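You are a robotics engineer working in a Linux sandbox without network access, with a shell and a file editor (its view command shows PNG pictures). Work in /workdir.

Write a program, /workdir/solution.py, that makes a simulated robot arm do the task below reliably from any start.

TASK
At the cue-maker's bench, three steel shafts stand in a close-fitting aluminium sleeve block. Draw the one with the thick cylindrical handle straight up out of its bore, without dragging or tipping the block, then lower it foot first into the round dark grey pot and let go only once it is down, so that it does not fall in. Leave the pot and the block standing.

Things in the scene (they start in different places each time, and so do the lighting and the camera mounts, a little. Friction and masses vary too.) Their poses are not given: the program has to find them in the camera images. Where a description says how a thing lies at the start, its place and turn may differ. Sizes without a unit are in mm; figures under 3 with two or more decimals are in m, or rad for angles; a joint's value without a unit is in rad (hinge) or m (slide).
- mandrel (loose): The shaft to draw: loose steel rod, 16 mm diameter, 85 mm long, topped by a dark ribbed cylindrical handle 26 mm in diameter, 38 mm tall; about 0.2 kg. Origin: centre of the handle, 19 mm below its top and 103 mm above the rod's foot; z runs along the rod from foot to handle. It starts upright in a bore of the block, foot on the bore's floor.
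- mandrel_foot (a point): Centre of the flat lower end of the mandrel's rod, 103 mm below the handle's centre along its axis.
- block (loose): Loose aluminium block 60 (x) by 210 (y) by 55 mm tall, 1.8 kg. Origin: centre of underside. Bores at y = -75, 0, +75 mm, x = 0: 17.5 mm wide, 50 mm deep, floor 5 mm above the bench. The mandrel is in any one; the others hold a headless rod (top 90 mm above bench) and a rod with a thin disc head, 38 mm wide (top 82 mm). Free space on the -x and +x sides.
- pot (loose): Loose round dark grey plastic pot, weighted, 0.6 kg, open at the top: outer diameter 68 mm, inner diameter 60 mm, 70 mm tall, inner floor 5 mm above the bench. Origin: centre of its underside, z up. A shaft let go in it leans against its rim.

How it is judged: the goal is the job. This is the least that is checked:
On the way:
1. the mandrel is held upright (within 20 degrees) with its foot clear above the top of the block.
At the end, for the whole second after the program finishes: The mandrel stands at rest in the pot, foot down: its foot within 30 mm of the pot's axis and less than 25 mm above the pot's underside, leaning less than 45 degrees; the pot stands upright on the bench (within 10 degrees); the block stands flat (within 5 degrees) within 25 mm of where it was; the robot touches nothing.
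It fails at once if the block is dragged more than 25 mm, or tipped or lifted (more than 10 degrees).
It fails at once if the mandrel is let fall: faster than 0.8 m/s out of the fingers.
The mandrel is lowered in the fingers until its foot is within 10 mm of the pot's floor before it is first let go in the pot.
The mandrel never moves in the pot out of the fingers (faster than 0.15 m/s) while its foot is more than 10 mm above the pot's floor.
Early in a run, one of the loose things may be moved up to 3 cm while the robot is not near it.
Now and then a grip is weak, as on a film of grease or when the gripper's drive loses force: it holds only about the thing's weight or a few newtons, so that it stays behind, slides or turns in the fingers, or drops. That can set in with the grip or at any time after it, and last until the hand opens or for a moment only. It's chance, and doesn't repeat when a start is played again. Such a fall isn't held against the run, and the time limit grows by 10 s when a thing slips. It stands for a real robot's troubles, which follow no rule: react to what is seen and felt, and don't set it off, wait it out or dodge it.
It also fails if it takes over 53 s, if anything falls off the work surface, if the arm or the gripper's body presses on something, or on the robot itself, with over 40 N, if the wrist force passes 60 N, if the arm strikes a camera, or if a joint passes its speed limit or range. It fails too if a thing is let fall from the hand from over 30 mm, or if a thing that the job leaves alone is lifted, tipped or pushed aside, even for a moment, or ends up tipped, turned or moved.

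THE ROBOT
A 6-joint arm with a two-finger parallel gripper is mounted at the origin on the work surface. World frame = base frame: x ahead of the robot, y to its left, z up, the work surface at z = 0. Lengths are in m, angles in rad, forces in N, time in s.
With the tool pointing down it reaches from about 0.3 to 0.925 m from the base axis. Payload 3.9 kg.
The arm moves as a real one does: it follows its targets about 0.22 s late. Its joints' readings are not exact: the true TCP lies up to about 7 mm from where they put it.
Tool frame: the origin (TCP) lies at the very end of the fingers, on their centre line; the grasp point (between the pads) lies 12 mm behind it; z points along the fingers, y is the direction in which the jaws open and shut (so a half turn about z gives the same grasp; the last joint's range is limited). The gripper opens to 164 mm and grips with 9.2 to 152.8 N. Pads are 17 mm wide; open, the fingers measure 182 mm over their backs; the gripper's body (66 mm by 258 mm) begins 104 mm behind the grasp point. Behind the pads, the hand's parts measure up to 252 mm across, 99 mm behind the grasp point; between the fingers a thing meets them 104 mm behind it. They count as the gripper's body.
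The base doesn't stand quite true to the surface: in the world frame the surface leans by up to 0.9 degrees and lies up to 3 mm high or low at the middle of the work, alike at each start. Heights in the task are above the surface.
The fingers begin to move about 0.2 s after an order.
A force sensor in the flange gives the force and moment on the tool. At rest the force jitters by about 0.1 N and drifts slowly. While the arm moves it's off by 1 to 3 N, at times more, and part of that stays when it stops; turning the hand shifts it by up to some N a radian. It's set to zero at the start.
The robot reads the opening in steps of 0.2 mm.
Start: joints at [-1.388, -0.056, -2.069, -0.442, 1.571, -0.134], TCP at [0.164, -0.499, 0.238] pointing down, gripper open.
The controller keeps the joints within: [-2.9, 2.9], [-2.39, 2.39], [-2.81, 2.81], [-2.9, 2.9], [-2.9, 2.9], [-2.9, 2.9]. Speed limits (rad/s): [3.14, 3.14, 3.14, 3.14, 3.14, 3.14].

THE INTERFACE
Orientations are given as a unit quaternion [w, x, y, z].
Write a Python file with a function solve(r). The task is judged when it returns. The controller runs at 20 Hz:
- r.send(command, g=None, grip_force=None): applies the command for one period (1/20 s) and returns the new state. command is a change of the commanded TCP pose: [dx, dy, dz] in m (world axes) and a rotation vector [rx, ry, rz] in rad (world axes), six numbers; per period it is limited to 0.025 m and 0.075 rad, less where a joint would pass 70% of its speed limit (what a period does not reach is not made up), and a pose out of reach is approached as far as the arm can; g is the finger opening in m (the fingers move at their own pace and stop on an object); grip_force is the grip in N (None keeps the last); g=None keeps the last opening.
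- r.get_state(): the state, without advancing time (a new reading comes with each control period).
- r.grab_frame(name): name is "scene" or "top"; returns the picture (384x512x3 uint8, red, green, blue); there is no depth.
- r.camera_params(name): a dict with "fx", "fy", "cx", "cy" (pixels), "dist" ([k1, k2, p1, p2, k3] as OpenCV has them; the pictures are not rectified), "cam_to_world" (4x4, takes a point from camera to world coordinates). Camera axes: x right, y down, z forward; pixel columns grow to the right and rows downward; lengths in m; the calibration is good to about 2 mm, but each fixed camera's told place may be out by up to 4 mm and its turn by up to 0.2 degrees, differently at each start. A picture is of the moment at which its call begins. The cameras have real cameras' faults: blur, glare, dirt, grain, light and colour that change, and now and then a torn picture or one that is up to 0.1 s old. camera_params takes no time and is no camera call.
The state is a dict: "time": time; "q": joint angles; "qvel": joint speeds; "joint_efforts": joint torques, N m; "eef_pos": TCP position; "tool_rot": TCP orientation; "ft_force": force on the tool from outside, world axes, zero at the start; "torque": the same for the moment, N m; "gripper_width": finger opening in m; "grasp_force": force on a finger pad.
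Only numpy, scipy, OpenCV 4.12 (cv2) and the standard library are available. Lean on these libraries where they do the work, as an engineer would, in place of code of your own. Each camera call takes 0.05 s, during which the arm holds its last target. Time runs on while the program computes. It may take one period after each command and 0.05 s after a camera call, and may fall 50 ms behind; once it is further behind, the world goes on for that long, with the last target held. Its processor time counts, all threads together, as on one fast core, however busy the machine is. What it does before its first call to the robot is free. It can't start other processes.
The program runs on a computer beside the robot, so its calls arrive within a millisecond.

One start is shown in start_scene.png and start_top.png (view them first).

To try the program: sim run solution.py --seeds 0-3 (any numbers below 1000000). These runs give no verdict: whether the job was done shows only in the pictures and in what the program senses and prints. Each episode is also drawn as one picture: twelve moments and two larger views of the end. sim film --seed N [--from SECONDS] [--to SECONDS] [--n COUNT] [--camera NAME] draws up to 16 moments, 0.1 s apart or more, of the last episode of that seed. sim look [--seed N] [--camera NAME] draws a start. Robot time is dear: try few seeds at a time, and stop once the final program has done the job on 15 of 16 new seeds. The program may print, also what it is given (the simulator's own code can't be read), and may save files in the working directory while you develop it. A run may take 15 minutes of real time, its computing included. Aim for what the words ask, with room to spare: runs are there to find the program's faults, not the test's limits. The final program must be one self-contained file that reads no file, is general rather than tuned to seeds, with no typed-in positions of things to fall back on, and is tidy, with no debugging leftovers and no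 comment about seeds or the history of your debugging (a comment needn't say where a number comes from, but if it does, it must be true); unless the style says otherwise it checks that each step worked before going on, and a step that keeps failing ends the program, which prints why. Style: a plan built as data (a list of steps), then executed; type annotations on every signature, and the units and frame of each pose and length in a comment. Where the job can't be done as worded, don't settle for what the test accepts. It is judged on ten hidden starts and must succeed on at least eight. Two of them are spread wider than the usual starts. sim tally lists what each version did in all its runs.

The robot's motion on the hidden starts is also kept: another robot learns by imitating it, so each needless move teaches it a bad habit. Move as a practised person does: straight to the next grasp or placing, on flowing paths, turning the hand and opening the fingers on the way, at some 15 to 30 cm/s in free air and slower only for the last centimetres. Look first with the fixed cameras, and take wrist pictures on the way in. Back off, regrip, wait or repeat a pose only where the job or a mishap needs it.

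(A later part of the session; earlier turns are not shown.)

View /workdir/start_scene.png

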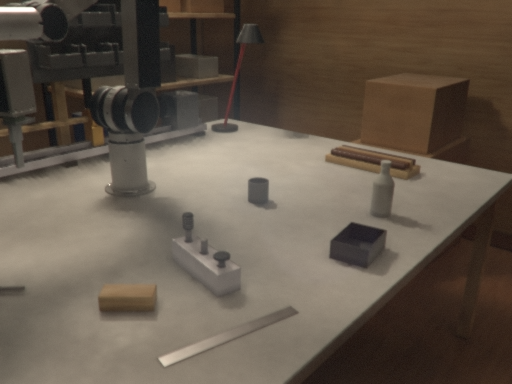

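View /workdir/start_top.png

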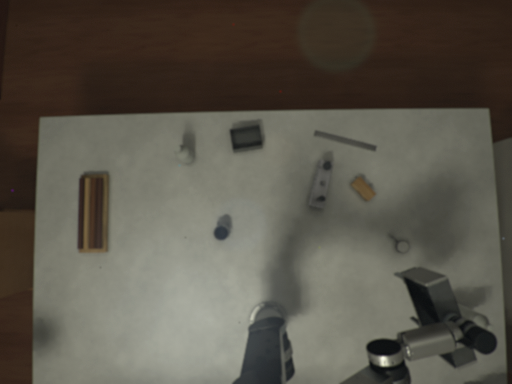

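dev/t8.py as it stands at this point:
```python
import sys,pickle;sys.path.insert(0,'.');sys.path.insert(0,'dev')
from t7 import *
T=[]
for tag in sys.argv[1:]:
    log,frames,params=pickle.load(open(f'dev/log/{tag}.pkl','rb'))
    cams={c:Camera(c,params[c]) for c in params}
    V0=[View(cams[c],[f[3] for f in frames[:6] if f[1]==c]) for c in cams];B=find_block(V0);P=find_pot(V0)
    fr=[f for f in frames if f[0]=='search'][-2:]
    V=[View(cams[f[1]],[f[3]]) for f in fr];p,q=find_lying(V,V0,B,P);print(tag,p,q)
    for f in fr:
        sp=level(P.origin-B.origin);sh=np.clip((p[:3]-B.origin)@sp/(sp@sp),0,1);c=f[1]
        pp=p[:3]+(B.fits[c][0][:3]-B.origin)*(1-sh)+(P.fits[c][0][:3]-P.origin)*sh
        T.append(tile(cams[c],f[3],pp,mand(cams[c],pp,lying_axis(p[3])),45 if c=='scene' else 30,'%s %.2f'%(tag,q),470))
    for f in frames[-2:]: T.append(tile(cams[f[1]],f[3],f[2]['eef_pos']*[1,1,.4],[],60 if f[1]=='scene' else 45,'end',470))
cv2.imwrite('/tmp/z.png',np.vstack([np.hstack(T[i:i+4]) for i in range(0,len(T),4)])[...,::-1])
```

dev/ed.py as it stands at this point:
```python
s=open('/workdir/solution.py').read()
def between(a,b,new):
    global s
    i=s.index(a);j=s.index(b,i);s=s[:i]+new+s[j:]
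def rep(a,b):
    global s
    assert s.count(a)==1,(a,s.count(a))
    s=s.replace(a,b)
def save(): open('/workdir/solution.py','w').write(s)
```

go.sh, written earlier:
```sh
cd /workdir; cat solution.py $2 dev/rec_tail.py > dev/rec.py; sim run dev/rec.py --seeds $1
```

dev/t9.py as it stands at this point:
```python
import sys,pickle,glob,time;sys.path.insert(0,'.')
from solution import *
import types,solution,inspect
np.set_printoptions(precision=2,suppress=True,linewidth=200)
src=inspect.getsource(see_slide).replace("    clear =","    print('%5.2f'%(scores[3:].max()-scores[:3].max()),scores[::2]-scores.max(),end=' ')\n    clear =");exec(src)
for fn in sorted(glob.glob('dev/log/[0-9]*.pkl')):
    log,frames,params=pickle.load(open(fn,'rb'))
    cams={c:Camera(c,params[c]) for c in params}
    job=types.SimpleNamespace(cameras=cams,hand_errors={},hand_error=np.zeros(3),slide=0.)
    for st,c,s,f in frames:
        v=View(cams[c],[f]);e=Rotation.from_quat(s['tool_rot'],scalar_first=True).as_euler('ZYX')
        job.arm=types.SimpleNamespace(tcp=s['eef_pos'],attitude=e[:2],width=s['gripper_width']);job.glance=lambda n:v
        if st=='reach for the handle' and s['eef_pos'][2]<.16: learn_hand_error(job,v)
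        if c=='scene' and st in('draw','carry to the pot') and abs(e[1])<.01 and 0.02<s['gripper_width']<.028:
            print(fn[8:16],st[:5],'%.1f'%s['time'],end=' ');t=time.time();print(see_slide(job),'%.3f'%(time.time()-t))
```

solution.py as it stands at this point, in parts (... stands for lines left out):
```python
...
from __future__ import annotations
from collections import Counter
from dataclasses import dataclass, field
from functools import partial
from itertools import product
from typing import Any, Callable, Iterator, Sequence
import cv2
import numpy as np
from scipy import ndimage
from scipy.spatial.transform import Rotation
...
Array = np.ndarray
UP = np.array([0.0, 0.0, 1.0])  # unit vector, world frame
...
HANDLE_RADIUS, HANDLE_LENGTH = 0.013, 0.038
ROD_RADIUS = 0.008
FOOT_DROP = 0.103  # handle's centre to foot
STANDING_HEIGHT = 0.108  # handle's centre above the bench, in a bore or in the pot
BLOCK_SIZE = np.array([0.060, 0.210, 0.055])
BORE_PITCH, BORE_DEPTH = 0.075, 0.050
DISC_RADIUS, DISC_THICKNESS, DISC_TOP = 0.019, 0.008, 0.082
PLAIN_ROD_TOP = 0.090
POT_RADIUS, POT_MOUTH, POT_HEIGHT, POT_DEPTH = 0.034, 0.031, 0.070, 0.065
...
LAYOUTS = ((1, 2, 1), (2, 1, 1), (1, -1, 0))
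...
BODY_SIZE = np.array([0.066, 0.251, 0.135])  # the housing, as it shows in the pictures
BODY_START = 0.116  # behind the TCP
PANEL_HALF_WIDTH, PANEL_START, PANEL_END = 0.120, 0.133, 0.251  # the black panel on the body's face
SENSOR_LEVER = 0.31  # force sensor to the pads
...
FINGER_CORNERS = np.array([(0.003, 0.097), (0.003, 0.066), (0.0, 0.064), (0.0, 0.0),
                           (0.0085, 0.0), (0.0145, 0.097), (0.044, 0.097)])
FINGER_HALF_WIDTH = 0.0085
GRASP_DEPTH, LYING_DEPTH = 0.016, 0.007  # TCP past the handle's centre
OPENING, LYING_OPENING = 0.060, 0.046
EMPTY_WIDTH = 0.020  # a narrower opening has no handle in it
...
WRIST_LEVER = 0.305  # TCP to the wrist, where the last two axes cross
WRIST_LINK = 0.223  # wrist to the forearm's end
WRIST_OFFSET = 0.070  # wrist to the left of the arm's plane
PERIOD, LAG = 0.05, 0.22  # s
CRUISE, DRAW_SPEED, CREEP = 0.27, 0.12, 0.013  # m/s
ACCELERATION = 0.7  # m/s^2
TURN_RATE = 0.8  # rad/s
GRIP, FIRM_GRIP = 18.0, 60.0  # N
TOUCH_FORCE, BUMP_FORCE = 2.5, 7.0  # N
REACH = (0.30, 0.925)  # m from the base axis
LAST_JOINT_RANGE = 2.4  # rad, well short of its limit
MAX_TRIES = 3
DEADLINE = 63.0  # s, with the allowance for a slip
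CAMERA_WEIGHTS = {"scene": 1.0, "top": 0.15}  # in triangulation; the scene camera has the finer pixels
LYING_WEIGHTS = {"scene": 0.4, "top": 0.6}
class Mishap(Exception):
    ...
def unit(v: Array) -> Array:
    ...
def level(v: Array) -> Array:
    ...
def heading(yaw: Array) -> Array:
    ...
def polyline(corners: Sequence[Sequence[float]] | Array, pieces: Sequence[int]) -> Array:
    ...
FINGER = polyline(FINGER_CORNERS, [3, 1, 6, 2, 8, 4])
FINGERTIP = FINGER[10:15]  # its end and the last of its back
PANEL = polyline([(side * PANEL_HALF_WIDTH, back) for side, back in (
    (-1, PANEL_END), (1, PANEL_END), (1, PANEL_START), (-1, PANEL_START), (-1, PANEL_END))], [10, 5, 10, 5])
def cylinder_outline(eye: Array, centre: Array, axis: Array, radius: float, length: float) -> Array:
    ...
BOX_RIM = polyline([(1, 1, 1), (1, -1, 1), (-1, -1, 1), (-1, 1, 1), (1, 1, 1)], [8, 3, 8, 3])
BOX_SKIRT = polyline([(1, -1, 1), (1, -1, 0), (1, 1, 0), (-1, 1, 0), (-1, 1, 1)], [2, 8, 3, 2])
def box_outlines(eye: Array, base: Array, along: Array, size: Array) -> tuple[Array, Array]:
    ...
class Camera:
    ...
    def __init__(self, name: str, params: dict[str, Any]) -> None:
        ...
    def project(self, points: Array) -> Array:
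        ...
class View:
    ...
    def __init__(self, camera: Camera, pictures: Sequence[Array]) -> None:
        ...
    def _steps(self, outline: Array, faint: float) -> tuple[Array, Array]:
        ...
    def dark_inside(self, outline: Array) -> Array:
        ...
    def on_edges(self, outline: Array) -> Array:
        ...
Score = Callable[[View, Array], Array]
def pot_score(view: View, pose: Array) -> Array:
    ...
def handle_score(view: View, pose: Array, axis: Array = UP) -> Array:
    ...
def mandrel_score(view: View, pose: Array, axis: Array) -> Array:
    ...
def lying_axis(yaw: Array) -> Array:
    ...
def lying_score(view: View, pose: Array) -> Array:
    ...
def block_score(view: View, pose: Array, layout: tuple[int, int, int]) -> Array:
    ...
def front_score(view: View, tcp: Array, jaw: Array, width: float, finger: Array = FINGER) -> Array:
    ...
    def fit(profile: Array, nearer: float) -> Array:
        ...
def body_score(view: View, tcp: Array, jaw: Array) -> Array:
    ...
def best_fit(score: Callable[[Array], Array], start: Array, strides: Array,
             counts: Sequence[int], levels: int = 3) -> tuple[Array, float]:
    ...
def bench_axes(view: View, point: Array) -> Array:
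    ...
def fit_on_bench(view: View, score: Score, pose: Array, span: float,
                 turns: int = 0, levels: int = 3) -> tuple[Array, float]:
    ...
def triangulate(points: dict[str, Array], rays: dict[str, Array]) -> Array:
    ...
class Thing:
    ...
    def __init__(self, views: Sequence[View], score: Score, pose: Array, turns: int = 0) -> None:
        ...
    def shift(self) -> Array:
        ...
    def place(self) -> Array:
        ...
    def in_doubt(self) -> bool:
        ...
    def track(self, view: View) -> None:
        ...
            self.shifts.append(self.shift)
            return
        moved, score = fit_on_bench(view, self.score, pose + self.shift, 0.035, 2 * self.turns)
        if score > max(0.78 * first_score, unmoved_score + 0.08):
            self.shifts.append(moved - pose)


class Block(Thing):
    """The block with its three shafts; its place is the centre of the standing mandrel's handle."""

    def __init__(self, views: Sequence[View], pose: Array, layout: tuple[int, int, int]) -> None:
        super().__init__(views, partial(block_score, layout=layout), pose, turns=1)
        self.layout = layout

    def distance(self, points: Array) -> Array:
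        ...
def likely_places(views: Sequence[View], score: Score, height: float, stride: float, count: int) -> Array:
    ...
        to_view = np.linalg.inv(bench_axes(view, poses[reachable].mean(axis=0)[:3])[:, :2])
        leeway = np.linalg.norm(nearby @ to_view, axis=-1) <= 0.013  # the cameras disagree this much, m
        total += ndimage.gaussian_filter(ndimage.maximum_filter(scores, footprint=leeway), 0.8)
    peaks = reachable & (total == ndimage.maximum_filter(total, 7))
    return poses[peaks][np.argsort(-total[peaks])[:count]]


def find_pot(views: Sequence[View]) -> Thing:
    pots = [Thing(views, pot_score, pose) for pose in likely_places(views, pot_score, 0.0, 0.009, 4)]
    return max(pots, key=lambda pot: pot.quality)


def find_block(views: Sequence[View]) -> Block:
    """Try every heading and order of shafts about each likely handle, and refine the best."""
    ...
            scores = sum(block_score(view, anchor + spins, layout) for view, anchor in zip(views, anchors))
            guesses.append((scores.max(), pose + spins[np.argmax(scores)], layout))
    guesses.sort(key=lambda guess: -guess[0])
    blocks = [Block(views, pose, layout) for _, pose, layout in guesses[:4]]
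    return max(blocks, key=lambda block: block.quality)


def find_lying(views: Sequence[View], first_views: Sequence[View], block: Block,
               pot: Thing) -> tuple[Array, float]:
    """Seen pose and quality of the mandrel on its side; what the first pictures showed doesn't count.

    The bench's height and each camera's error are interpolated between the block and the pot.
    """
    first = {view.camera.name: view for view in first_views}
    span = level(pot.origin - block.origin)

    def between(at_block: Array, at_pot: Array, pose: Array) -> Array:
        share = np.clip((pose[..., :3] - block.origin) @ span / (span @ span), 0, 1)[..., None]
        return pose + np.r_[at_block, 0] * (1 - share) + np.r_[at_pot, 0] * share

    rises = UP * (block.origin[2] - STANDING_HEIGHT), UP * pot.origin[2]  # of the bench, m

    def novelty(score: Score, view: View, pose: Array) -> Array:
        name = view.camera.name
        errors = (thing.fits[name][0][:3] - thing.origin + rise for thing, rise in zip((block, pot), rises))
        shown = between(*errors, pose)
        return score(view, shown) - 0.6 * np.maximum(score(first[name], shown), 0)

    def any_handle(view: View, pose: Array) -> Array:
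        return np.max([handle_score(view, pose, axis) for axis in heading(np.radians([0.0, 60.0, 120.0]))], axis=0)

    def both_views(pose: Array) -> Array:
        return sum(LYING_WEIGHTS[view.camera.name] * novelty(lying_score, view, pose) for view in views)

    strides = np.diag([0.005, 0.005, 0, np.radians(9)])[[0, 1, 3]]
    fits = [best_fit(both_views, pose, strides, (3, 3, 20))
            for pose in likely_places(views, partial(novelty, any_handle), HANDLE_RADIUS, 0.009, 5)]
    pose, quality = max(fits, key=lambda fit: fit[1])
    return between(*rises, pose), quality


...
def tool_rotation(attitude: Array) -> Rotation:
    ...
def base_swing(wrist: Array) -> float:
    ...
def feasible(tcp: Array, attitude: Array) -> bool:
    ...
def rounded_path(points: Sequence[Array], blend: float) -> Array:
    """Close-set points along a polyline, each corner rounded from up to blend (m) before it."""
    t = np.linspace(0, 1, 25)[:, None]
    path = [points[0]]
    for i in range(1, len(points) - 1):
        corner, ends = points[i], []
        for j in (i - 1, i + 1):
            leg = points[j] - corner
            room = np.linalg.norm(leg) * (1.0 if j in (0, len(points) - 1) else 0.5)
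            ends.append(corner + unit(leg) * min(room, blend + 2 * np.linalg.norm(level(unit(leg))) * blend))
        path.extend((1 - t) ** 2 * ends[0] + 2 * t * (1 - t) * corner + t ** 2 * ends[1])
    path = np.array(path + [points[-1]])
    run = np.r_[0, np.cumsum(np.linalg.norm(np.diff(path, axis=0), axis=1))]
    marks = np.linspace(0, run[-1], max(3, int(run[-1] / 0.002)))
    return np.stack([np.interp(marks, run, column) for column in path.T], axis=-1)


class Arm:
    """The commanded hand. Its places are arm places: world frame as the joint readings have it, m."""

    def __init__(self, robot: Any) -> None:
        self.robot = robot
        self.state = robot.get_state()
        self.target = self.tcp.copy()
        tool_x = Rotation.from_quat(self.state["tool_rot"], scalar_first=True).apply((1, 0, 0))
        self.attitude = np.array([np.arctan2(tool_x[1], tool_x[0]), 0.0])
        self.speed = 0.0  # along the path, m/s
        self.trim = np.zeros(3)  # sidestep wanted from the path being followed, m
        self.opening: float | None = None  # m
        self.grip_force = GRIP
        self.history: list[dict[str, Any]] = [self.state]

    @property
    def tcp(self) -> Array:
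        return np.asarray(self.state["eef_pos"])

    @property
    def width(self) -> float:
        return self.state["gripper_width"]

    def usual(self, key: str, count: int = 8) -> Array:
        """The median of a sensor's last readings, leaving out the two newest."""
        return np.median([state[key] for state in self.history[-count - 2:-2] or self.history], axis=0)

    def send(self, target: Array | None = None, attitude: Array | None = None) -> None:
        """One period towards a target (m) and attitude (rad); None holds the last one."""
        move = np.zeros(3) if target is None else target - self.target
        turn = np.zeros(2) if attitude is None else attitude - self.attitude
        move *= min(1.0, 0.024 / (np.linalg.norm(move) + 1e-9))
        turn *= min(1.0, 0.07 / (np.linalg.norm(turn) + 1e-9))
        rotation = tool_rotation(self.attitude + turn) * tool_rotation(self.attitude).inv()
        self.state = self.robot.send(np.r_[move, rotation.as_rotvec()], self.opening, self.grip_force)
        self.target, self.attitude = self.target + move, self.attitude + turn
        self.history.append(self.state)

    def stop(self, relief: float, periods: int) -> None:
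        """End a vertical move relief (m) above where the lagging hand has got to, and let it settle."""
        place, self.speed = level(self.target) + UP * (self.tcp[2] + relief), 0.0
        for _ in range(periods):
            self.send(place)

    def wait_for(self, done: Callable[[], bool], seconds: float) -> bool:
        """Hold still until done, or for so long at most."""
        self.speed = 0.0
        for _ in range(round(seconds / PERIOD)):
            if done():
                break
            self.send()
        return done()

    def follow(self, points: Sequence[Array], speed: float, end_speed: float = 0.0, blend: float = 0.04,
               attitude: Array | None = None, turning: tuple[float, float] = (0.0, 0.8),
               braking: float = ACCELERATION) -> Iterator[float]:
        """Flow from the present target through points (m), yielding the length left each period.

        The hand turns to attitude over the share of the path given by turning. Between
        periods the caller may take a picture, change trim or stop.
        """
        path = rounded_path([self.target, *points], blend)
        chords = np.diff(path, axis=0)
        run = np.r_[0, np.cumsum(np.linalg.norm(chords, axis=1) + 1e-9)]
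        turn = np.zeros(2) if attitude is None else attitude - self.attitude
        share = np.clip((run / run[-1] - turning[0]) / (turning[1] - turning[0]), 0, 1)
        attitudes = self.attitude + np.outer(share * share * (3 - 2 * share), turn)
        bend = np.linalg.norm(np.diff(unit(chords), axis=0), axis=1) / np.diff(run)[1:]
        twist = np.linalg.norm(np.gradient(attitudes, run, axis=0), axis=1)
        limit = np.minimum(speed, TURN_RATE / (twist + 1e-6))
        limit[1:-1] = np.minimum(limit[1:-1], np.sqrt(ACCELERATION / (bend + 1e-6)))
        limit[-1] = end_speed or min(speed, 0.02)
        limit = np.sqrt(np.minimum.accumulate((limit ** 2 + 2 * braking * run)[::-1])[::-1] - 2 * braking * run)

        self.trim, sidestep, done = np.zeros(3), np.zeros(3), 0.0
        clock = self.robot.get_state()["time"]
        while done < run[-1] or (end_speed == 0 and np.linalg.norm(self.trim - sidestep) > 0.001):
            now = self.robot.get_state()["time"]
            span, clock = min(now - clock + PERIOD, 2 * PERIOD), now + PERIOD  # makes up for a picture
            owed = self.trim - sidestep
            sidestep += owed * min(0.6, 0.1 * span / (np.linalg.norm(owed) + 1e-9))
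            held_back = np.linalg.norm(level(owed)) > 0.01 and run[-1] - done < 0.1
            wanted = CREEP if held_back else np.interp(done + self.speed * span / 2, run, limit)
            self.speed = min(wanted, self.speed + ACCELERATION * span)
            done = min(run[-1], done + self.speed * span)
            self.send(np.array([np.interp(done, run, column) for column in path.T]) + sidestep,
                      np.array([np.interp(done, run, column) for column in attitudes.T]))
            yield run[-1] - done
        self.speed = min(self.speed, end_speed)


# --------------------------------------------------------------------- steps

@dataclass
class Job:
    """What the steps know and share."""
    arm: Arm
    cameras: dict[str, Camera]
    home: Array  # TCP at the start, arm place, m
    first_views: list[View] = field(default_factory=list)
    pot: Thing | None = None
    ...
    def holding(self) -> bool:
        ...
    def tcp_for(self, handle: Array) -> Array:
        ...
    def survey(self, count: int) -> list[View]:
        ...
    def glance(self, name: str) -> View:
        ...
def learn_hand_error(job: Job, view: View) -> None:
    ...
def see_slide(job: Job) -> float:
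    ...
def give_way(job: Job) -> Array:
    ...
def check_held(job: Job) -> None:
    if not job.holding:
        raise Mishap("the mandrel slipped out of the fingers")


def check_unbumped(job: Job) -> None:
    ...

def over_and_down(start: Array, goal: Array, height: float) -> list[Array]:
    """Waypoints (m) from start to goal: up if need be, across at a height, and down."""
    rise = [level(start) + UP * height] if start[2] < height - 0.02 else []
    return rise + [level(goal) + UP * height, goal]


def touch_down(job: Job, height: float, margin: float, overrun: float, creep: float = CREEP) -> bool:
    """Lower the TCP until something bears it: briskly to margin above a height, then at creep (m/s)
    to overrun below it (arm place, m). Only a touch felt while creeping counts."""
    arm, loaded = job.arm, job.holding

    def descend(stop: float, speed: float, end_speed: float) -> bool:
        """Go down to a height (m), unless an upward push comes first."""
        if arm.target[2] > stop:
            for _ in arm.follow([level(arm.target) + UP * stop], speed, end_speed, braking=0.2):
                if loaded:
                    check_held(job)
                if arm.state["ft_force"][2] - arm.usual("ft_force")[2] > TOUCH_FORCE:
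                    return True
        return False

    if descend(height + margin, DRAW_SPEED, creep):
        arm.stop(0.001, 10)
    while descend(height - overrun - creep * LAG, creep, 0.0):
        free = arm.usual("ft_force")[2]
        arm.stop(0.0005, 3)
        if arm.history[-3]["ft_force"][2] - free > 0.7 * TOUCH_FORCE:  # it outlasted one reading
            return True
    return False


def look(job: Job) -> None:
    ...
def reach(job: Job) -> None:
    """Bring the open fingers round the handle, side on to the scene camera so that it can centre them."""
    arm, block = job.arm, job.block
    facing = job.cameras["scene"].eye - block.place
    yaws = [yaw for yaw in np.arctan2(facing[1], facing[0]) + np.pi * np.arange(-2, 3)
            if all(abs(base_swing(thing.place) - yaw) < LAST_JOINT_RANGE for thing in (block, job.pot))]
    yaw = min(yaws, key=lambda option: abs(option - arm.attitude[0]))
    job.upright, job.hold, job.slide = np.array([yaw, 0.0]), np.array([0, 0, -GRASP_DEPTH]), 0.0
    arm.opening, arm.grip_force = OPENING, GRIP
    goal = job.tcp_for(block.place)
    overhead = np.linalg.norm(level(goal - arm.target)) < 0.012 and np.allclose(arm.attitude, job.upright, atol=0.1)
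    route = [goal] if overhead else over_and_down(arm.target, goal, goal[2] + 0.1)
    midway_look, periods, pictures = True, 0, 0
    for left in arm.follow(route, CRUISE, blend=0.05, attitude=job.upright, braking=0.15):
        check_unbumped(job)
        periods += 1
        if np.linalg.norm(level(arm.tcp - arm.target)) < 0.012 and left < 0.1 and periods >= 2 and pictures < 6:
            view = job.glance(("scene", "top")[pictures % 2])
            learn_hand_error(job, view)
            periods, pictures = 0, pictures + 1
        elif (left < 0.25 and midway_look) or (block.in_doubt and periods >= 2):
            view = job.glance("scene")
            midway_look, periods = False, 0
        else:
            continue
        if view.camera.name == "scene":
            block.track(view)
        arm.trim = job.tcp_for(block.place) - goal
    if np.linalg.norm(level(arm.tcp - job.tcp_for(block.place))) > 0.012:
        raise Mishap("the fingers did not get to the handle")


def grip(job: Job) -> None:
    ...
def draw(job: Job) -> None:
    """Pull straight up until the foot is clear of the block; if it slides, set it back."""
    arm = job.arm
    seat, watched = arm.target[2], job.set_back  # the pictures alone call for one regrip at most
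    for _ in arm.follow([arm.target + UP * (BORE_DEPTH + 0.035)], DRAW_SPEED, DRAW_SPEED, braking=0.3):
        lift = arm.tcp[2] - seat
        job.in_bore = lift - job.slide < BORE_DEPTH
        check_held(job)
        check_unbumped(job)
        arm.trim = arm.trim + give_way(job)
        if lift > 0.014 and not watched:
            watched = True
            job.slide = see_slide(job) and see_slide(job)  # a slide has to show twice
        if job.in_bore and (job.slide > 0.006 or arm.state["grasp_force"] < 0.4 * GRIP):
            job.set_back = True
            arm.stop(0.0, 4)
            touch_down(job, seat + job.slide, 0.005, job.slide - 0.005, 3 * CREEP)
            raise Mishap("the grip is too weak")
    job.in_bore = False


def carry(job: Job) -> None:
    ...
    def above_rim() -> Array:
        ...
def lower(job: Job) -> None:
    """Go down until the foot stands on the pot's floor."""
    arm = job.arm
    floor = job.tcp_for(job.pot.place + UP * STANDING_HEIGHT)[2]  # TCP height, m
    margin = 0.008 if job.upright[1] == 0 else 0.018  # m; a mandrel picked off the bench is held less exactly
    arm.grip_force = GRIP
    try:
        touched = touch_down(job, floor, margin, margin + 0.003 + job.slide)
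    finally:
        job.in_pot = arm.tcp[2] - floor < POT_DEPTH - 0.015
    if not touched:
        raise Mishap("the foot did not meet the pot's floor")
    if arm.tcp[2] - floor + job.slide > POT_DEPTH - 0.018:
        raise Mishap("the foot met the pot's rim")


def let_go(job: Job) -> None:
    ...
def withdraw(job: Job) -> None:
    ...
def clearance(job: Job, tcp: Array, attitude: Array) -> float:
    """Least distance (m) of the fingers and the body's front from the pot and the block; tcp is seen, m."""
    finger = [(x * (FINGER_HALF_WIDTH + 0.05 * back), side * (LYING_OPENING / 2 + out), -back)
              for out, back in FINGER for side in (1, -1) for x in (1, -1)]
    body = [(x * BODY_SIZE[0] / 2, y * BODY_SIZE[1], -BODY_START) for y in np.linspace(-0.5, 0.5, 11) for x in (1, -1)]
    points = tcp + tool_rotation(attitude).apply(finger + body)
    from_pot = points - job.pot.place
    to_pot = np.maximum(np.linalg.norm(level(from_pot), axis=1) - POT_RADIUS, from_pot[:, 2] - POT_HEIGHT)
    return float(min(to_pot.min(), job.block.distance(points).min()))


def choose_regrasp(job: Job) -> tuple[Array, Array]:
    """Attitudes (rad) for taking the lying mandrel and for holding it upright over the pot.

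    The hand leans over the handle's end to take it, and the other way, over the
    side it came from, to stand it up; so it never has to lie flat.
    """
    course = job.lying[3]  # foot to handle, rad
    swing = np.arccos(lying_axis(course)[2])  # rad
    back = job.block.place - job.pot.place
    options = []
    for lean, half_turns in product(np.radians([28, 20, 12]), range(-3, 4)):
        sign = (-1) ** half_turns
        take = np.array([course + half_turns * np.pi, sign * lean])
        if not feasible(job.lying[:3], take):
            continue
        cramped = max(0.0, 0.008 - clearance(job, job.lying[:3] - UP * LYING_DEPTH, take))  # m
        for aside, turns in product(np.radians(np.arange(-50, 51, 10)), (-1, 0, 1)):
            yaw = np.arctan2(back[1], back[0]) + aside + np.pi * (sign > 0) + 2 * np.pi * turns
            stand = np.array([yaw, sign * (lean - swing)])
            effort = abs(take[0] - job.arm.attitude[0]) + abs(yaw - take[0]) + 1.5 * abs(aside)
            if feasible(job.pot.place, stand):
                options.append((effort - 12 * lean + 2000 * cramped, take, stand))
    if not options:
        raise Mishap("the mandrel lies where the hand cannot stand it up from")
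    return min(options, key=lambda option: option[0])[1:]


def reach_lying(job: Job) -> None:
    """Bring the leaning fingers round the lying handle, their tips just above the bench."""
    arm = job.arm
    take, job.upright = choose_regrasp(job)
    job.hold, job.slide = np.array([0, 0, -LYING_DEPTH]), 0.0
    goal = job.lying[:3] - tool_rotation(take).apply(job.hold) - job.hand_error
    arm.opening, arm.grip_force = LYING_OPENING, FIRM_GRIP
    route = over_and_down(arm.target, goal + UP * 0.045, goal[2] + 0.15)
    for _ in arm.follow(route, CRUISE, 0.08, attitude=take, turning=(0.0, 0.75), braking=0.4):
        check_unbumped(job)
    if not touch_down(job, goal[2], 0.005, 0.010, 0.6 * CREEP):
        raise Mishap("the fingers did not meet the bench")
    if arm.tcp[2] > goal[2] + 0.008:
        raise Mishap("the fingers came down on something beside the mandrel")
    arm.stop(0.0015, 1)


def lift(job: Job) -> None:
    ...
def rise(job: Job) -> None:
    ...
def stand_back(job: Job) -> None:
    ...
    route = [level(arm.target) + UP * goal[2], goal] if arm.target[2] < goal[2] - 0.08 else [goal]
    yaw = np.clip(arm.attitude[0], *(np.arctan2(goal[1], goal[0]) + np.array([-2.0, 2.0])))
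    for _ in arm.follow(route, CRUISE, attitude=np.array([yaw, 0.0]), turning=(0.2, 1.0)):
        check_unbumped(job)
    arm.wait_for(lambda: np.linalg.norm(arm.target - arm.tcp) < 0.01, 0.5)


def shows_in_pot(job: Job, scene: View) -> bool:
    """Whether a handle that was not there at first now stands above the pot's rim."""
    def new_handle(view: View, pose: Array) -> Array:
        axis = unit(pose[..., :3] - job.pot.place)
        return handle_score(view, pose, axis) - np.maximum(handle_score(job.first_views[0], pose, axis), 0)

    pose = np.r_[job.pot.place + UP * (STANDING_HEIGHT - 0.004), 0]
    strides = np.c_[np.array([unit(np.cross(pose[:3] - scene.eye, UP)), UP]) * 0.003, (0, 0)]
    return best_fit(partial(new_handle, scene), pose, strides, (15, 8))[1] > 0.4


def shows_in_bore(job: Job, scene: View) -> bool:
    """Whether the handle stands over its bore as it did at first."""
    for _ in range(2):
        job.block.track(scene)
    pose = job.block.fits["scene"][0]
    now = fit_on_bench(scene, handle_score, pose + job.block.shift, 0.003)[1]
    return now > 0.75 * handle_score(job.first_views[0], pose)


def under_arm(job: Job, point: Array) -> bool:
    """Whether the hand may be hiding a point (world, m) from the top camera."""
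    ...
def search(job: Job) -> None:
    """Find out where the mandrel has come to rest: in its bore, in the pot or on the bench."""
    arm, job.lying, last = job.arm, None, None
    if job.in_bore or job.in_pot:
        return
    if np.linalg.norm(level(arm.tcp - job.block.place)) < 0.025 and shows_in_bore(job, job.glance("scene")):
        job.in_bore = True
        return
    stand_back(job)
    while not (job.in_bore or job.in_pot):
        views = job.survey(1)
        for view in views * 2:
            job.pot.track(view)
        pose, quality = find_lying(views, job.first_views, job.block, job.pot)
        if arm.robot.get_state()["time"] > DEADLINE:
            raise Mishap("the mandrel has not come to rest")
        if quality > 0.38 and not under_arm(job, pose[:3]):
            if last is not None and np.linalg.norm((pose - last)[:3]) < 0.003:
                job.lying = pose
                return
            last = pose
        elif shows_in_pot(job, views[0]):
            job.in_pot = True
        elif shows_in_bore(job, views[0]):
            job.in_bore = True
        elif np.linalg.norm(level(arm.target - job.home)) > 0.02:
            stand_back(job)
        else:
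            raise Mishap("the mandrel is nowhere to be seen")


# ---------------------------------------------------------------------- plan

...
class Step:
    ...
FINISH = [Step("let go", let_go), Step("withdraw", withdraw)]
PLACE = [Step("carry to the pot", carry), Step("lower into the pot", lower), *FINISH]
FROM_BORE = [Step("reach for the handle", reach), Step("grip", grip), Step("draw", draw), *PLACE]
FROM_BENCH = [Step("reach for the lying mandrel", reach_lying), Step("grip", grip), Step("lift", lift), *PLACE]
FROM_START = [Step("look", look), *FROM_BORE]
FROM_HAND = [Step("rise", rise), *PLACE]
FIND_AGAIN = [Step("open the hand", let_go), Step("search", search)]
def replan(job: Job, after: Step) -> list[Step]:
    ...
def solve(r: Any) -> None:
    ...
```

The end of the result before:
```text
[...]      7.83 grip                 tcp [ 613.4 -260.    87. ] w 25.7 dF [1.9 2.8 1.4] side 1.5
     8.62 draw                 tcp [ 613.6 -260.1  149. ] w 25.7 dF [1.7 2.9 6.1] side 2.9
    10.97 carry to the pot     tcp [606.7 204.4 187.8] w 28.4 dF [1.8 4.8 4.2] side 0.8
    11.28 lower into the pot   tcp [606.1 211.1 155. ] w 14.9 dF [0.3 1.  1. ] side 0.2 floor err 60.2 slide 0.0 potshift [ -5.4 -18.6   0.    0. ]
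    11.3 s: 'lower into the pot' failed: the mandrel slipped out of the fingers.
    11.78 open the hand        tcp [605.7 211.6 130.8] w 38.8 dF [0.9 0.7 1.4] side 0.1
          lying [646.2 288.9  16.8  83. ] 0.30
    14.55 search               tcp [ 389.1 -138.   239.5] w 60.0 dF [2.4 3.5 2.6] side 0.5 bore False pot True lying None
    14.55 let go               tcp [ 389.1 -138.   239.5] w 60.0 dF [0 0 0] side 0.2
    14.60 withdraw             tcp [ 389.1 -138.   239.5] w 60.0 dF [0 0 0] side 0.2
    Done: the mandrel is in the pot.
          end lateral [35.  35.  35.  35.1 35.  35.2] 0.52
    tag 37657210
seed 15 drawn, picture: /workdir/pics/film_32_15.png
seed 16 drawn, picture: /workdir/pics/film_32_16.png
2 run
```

```bash
cd /workdir; sim film --seed 14 --from 3.1 --to 4.27 --n 12; python3 dev/t8.py 42621919 37657210
```

View /workdir/pics/film_30_14.png

View /tmp/z.png

```text
picture: /workdir/pics/part_2_14.png
42621919 [ 0.45  0.23  0.01 -1.05] 0.4875461459159851
37657210 [0.65 0.29 0.02 1.45] 0.2985706031322479
```

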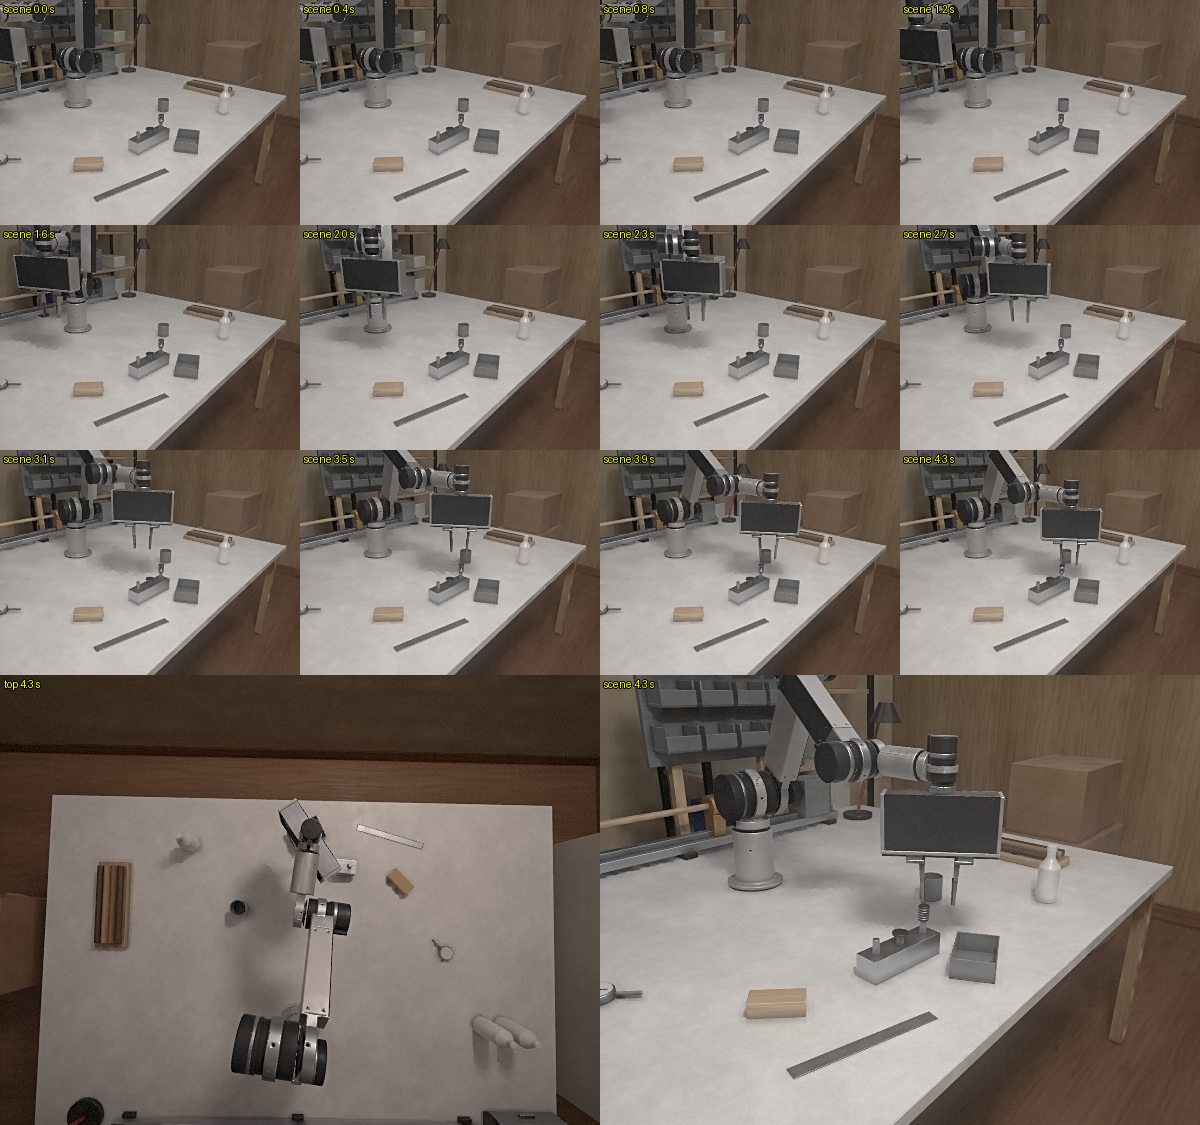

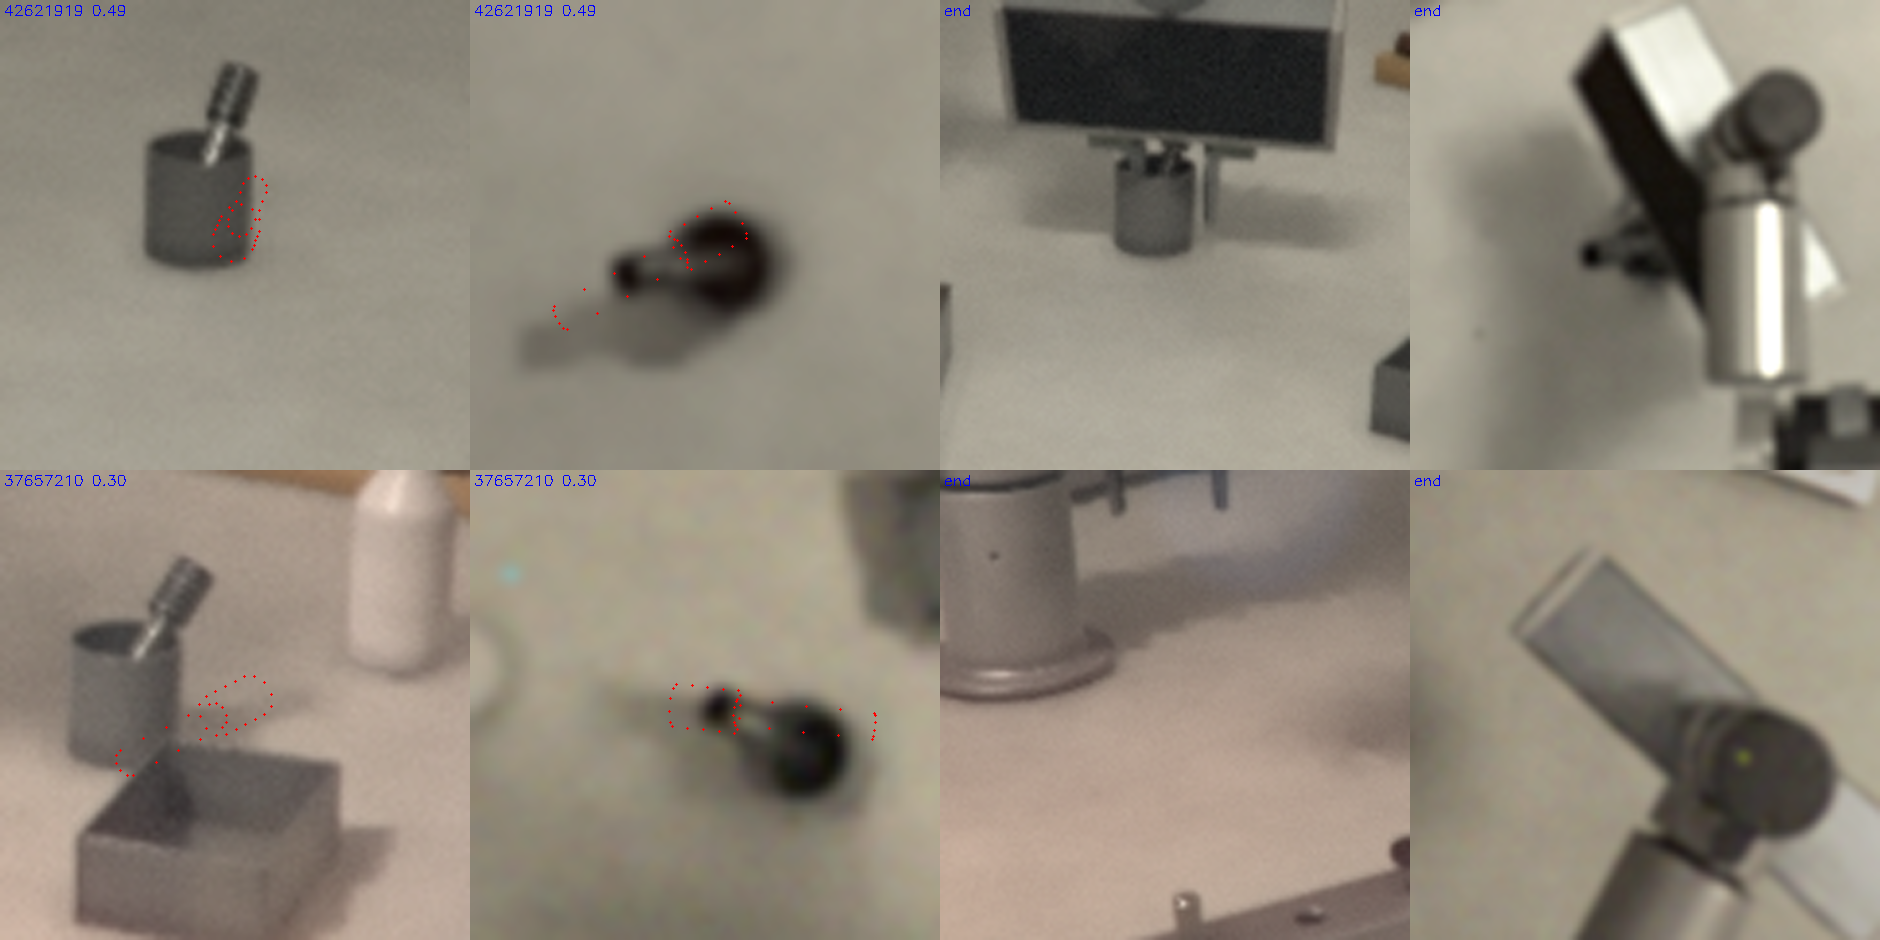

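```bash
cd /workdir; python3 - <<'E'
import sys;sys.path.insert(0,'dev')
from ed import *
import ed
rep('''class Block(Thing):''','''class Pot(Thing):
    """The pot; its place is the centre of its underside."""

    def __init__(self, views: Sequence[View], pose: Array) -> None:
        super().__init__(views, pot_score, pose)

    def distance(self, points: Array) -> Array:
        """How far seen points (m) are from it, m."""
        local = points - self.place
        return np.maximum(np.linalg.norm(level(local), axis=-1) - POT_RADIUS, local[..., 2] - POT_HEIGHT)


class Block(Thing):''')
rep("def find_pot(views: Sequence[View]) -> Thing:\n    pots = [Thing(views, pot_score, pose)","def find_pot(views: Sequence[View]) -> Pot:\n    pots = [Pot(views, pose)")
rep("block: Block,\n               pot: Thing) -> tuple[Array, float]:","block: Block, pot: Pot) -> tuple[Array, float]:")
rep("    pot: Thing | None = None","    pot: Pot | None = None")
rep('''        return sum(LYING_WEIGHTS[view.camera.name] * novelty(lying_score, view, pose) for view in views)
''','''        spine = pose[:, :3] - np.linspace(0, FOOT_DROP, 5)[:, None, None] * lying_axis(pose[:, 3])
        impossible = np.minimum(pot.distance(spine), block.distance(spine)).min(axis=0) < 0
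        return sum(LYING_WEIGHTS[v.camera.name] * novelty(lying_score, v, pose) for v in views) - impossible
''')
between("    from_pot = points","\n\ndef choose_regrasp","    return float(min(job.pot.distance(points).min(), job.block.distance(points).min()))\n")
between("    midway_look, periods","    if np.linalg.norm(level(arm.tcp - job.tcp_for(block.place)))",'''    pictures, periods = 0, 0  # taken on the way in, and passed since the last
    for left in arm.follow(route, CRUISE, blend=0.05, attitude=job.upright, braking=0.15):
        check_unbumped(job)
        periods += 1
        descending = np.linalg.norm(level(arm.tcp - arm.target)) < 0.012 and left < 0.1
        if (pictures == 0 and left < 0.13) or (descending and periods >= 2 and pictures < 7):
            name = "top" if pictures in (2, 4, 6) else "scene"
            view = job.glance(name)
            if descending:
                learn_hand_error(job, view)
            if name == "scene":
                block.track(view)
                if block.in_doubt:
                    block.track(job.glance(name))
            pictures, periods = pictures + 1, 0
            arm.trim = job.tcp_for(block.place) - goal
''')
rep("and run[-1] - done < 0.1\n","and run[-1] - done < 0.13\n")
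rep('''    if not job.holding:
        raise''','''    """Stop if the hand is empty, so that it doesn't come down on what it has lost."""
    if not job.holding:
        job.arm.stop(0.01, 2)
        raise''')
between("def touch_down","    arm, loaded",'''def touch_down(job: Job, height: float, margin: float, overrun: float, brisk: float, creep: float) -> bool:
    """Lower the TCP until something bears it, and tell whether anything did.

    It goes at brisk (m/s) to margin above a height, then at creep to overrun below it
    (arm place, m). Only a touch felt while creeping counts.
    """
''')
rep("descend(height + margin, DRAW_SPEED, creep)","descend(height + margin, brisk, creep)")
rep("job.slide - 0.005, 3 * CREEP)","job.slide - 0.005, DRAW_SPEED / 2, 2 * CREEP)")
rep("margin + 0.003 + job.slide)","margin + 0.003 + job.slide, DRAW_SPEED, CREEP)")
rep("0.010, 0.6 * CREEP)","0.010, DRAW_SPEED / 2, 0.6 * CREEP)")
rep("arm.follow(route, CRUISE, 0.08, attitude=take, turning=(0.0, 0.75), braking=0.4)","arm.follow(route, CRUISE, DRAW_SPEED / 2, attitude=take, turning=(0.0, 0.75), braking=0.2)")
between("def shows_in_pot","def shows_in_bore",'''def shows_in_pot(job: Job, scene: View) -> bool:
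    """Whether a handle stands or leans above the pot's rim, other than what was there at first."""
    start = np.r_[job.pot.place + UP * (STANDING_HEIGHT - 0.006), 0]  # seen, m, and the lean, rad
    across = unit(np.cross(start[:3] - scene.eye, UP))
    drawn_from = scene.camera.project(job.block.origin)

    def new_handle(pose: Array) -> Array:
        axis = UP * np.cos(pose[:, 3:]) + across * np.sin(pose[:, 3:])
        elsewhere = np.linalg.norm(scene.camera.project(pose[:, :3]) - drawn_from, axis=1) > 10
        before = np.maximum(handle_score(job.first_views[0], pose, axis), 0)
        return handle_score(scene, pose, axis) - before * elsewhere

    strides = np.array([np.r_[across * 0.003, 0], np.r_[UP * 0.003, 0], (0, 0, 0, 0.2)])
    return best_fit(new_handle, start, strides, (18, 7, 3))[1] > 0.42


''')
between("        pose, quality = find_lying","        elif shows_in_bore(job, views[0])",'''        if shows_in_pot(job, views[0]):
            job.in_pot = True
            return
        if arm.robot.get_state()["time"] > DEADLINE:
            raise Mishap("the mandrel has not come to rest")
        pose, quality = find_lying(views, job.first_views, job.block, job.pot)
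        if quality > 0.38 and not under_arm(job, pose[:3]):
            if last is not None and np.linalg.norm((pose - last)[:3]) < 0.004:
                job.lying = pose
                return
            last = pose
''')
rep("    while not (job.in_bore or job.in_pot):\n","    while not job.in_bore:\n")
save()
E
cat > dev/t13.py <<'E'
import sys,pickle,glob,types,inspect;sys.path.insert(0,'.')
from solution import *
np.set_printoptions(precision=2,suppress=True,linewidth=200)
exec(inspect.getsource(shows_in_pot).replace("> 0.42",""))
for fn in sorted(glob.glob('dev/log/[0-9]*.pkl')):
    log,frames,params=pickle.load(open(fn,'rb'))
    cams={c:Camera(c,params[c]) for c in params}
    V0=[View(cams[c],[f[3] for f in frames[:6] if f[1]==c]) for c in cams]
    job=types.SimpleNamespace(first_views=V0,block=find_block(V0),pot=find_pot(V0));o=[]
    for i,(st,c,s,f) in enumerate(frames[6:],6):
        v=View(cams[c],[f]);job.pot.track(v)
        if c=='scene' and st in('search','withdraw','end'):
            o.append('%s %.2f'%(st[:3],shows_in_pot(job,v)))
            if st=='search' and frames[i+1][0]=='search' and frames[i+1][1]=='top' and len(o)<4: o[-1]+=' L%.2f'%find_lying([v,View(cams['top'],[frames[i+1][3]])],V0,job.block,job.pot)[1]
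    print(fn[8:16],o[:4],o[-1:])
E
python3 dev/t13.py
```

```text
37657210 ['sea 0.28', 'sea 0.69 L0.29', 'wit 0.69', 'end 0.69'] ['end 0.69']
40080152 ['wit 0.72', 'end 0.73'] ['end 0.73']
42621919 ['sea 0.22', 'sea 0.76 L0.45', 'sea 0.76 L0.44', 'sea 0.74'] ['end 0.33']
48788422 ['wit 0.68', 'end 0.74'] ['end 0.74']
50321433 ['end 0.76'] ['end 0.76']
50882413 ['wit 0.75', 'end 0.75'] ['end 0.75']
51085877 ['sea 0.32 L0.66', 'sea 0.33 L0.66', 'wit 0.76', 'end 0.77'] ['end 0.77']
51156051 ['wit 0.73', 'end 0.74'] ['end 0.74']
51192096 ['wit 0.70', 'end 0.72'] ['end 0.72']
54029293 ['end 0.74'] ['end 0.74']
55110883 ['wit 0.69', 'end 0.69'] ['end 0.69']
55270178 ['sea 0.23 L0.63', 'sea 0.24 L0.63', 'wit 0.76', 'end 0.75'] ['end 0.75']
56480974 ['end 0.67'] ['end 0.67']
57899497 ['wit 0.75', 'end 0.75'] ['end 0.75']
61382999 ['wit 0.76', 'end 0.76'] ['end 0.76']
61898440 ['sea 0.26 L0.46', 'sea 0.29 L0.46', 'wit 0.74', 'end 0.76'] ['end 0.76']
62392802 ['wit 0.68', 'end 0.69'] ['end 0.69']
63167833 ['wit 0.74', 'end 0.72'] ['end 0.72']
63176429 ['sea 0.23 L0.57', 'sea 0.24 L0.57', 'wit 0.77', 'end 0.76'] ['end 0.76']
70075473 ['wit 0.68', 'end 0.67'] ['end 0.67']
83687120 ['wit 0.72', 'end 0.72'] ['end 0.72']
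```

```bash
cd /workdir; python3 - <<'E'
import sys;sys.path.insert(0,'dev')
from ed import *
rep("(18, 7, 3))[1] > 0.42","(18, 7, 3))[1] > 0.48")
rep("""        return score(view, shown) - 0.6 * np.maximum(score(first[name], shown), 0)""","""        with_pot = pot.shift * (pot.distance(pose[..., :3]) < 0.05)[..., None]
        return score(view, shown) - 0.6 * np.maximum(score(first[name], shown - with_pot), 0)""")
save()
E
sed -i 's/> 0.42/> 0.48/' dev/t13.py; python3 dev/t13.py | grep " L"; bash dev/go.sh 14 dev/hook_shove.py; bash dev/go.sh 15 dev/hook_bore.py | grep -v "{'scene"
```

```text
37657210 ['sea 0.28', 'sea 0.69 L0.27', 'wit 0.69', 'end 0.69'] ['end 0.69']
42621919 ['sea 0.22', 'sea 0.76 L0.45', 'sea 0.76 L0.44', 'sea 0.74'] ['end 0.33']
51085877 ['sea 0.32 L0.66', 'sea 0.33 L0.66', 'wit 0.76', 'end 0.77'] ['end 0.77']
55270178 ['sea 0.23 L0.63', 'sea 0.24 L0.63', 'wit 0.76', 'end 0.75'] ['end 0.75']
61898440 ['sea 0.26 L0.46', 'sea 0.29 L0.46', 'wit 0.74', 'end 0.76'] ['end 0.76']
63176429 ['sea 0.23 L0.57', 'sea 0.24 L0.57', 'wit 0.77', 'end 0.76'] ['end 0.76']
seed 14: ran (13.08 s, 0.18 s of it while the program computed)
  peaks (forces smoothed over 0.04 s; joint_speed as a share of its limit): {'wrist_N': 7.2, 'joint_speed': 0.18}
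  printed:
    0.48 look pot [472.6 266.7   5.5] 0.82 block [701.8 -19.6 108.3] 0.68
     4.88 reach for the handle tcp [681.7 -46.6  97.6] w 60.0 dF [3.3 2.6 2.2] side 0.6 err [-1.3  6.5  2.3] shift [-21.4 -20.7   0.    0. ]
          {'scene': [[1.3, 2.8, 4.2], [0.3, 2.3, 4.1], [1.1, 2.8, 3.9]], 'top': [[1.3, 7.9, -0.1], [-0.5, 6.6, -0.4]]}
     5.43 grip                 tcp [682.  -47.1  90.8] w 25.5 dF [0.6 0.7 1.2] side 0.2
     6.23 draw                 tcp [682.1 -47.1 152.9] w 25.5 dF [1.8 0.8 4.6] side 1.2
     8.18 carry to the pot     tcp [496.4 250.3 207.1] w 25.5 dF [2.5 3.7 3.9] side 0.9
    10.33 lower into the pot   tcp [493.7 255.9 112.9] w 25.5 dF [2.1 1.5 9.6] side 1.8 floor err -4.3 slide 22.0 potshift [18.8 -4.2  0.   0. ]
    10.63 let go               tcp [492.  255.3 112.7] w 34.7 dF [1.7 1.3 6.1] side 1.0
    11.38 withdraw             tcp [493.3 255.8 167.6] w 60.0 dF [0.6 0.8 2.3] side 0.1
    Done: the mandrel is in the pot.
          end lateral [-3.8 -3.8 -3.8 -4.  -3.7 -3.4] 0.65
    tag 43213122
seed 14 drawn, picture: /workdir/pics/film_33_14.png
1 run
seed 15: ran (15.36 s, 0.26 s of it while the program computed)
  peaks (forces smoothed over 0.04 s; joint_speed as a share of its limit): {'wrist_N': 3.73, 'joint_speed': 0.26}
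  printed:
    0.56 look pot [405.6 184.9   0.6] 0.85 block [ 492.  -161.9  103.6] 0.67
     3.71 reach for the handle tcp [ 489.2 -165.4   95.3] w 60.0 dF [2.6 2.9 2.3] side 0.6 err [3.6 3.4 0.8] shift [0. 0. 0. 0.]
     4.26 grip                 tcp [ 488.6 -165.8   87.5] w 25.5 dF [0.5 0.4 1.3] side 0.1
     5.06 draw                 tcp [ 488.3 -165.7  148.6] w 25.5 dF [1.6 1.6 4.8] side 1.8
     5.46 carry to the pot     tcp [ 485.3 -153.6  189.8] w 2.7 dF [1.7 2.2 2.5] side 0.4
    5.5 s: 'carry to the pot' failed: the mandrel slipped out of the fingers.
     5.96 open the hand        tcp [ 482.2 -140.4  191.3] w 38.8 dF [0.5 1.1 2.5] side 0.3
     6.01 search               tcp [ 482.2 -140.4  191.3] w 38.8 dF [0 0 0] side 0.2 bore True pot False lying None
     7.26 reach for the handle tcp [ 488.8 -165.6   95.6] w 60.0 dF [1.2 2.4 2.6] side 0.6 err [3.9 3.  1. ] shift [0. 0. 0. 0.]
     7.81 grip                 tcp [ 488.5 -165.5   87.5] w 25.5 dF [0.5 0.6 1.8] side 0.2
     8.61 draw                 tcp [ 488.2 -165.4  148.5] w 25.5 dF [1.9 1.2 5.6] side 1.8
    10.61 carry to the pot     tcp [422.8 191.4 181.8] w 30.0 dF [2.4 4.1 3.4] side 0.8
    10.96 lower into the pot   tcp [421.2 197.1 147.9] w 2.7 dF [0.7 1.  5.1] side 0.2 floor err 56.4 slide 0.0 potshift [18.8 16.   0.   0. ]
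    11.0 s: 'lower into the pot' failed: the mandrel slipped out of the fingers.
    11.46 open the hand        tcp [420.6 197.4 167.5] w 38.8 dF [0.8 0.9 5. ] side 0.2
    13.61 search               tcp [ 278.4 -187.5  236.7] w 60.0 dF [1.8 2.8 1.6] side 0.5 bore False pot True lying None
    13.61 let go               tcp [ 278.4 -187.5  236.7] w 60.0 dF [0 0 0] side 0.2
    13.66 withdraw             tcp [ 278.4 -187.5  236.7] w 60.0 dF [0 0 0] side 0.2
    Done: the mandrel is in the pot.
          end lateral [17.6 17.6 17.6 18.  17.6 17.6] 0.69
    tag 42621919
seed 15 drawn, picture: /workdir/pics/film_34_15.png
1 run
```

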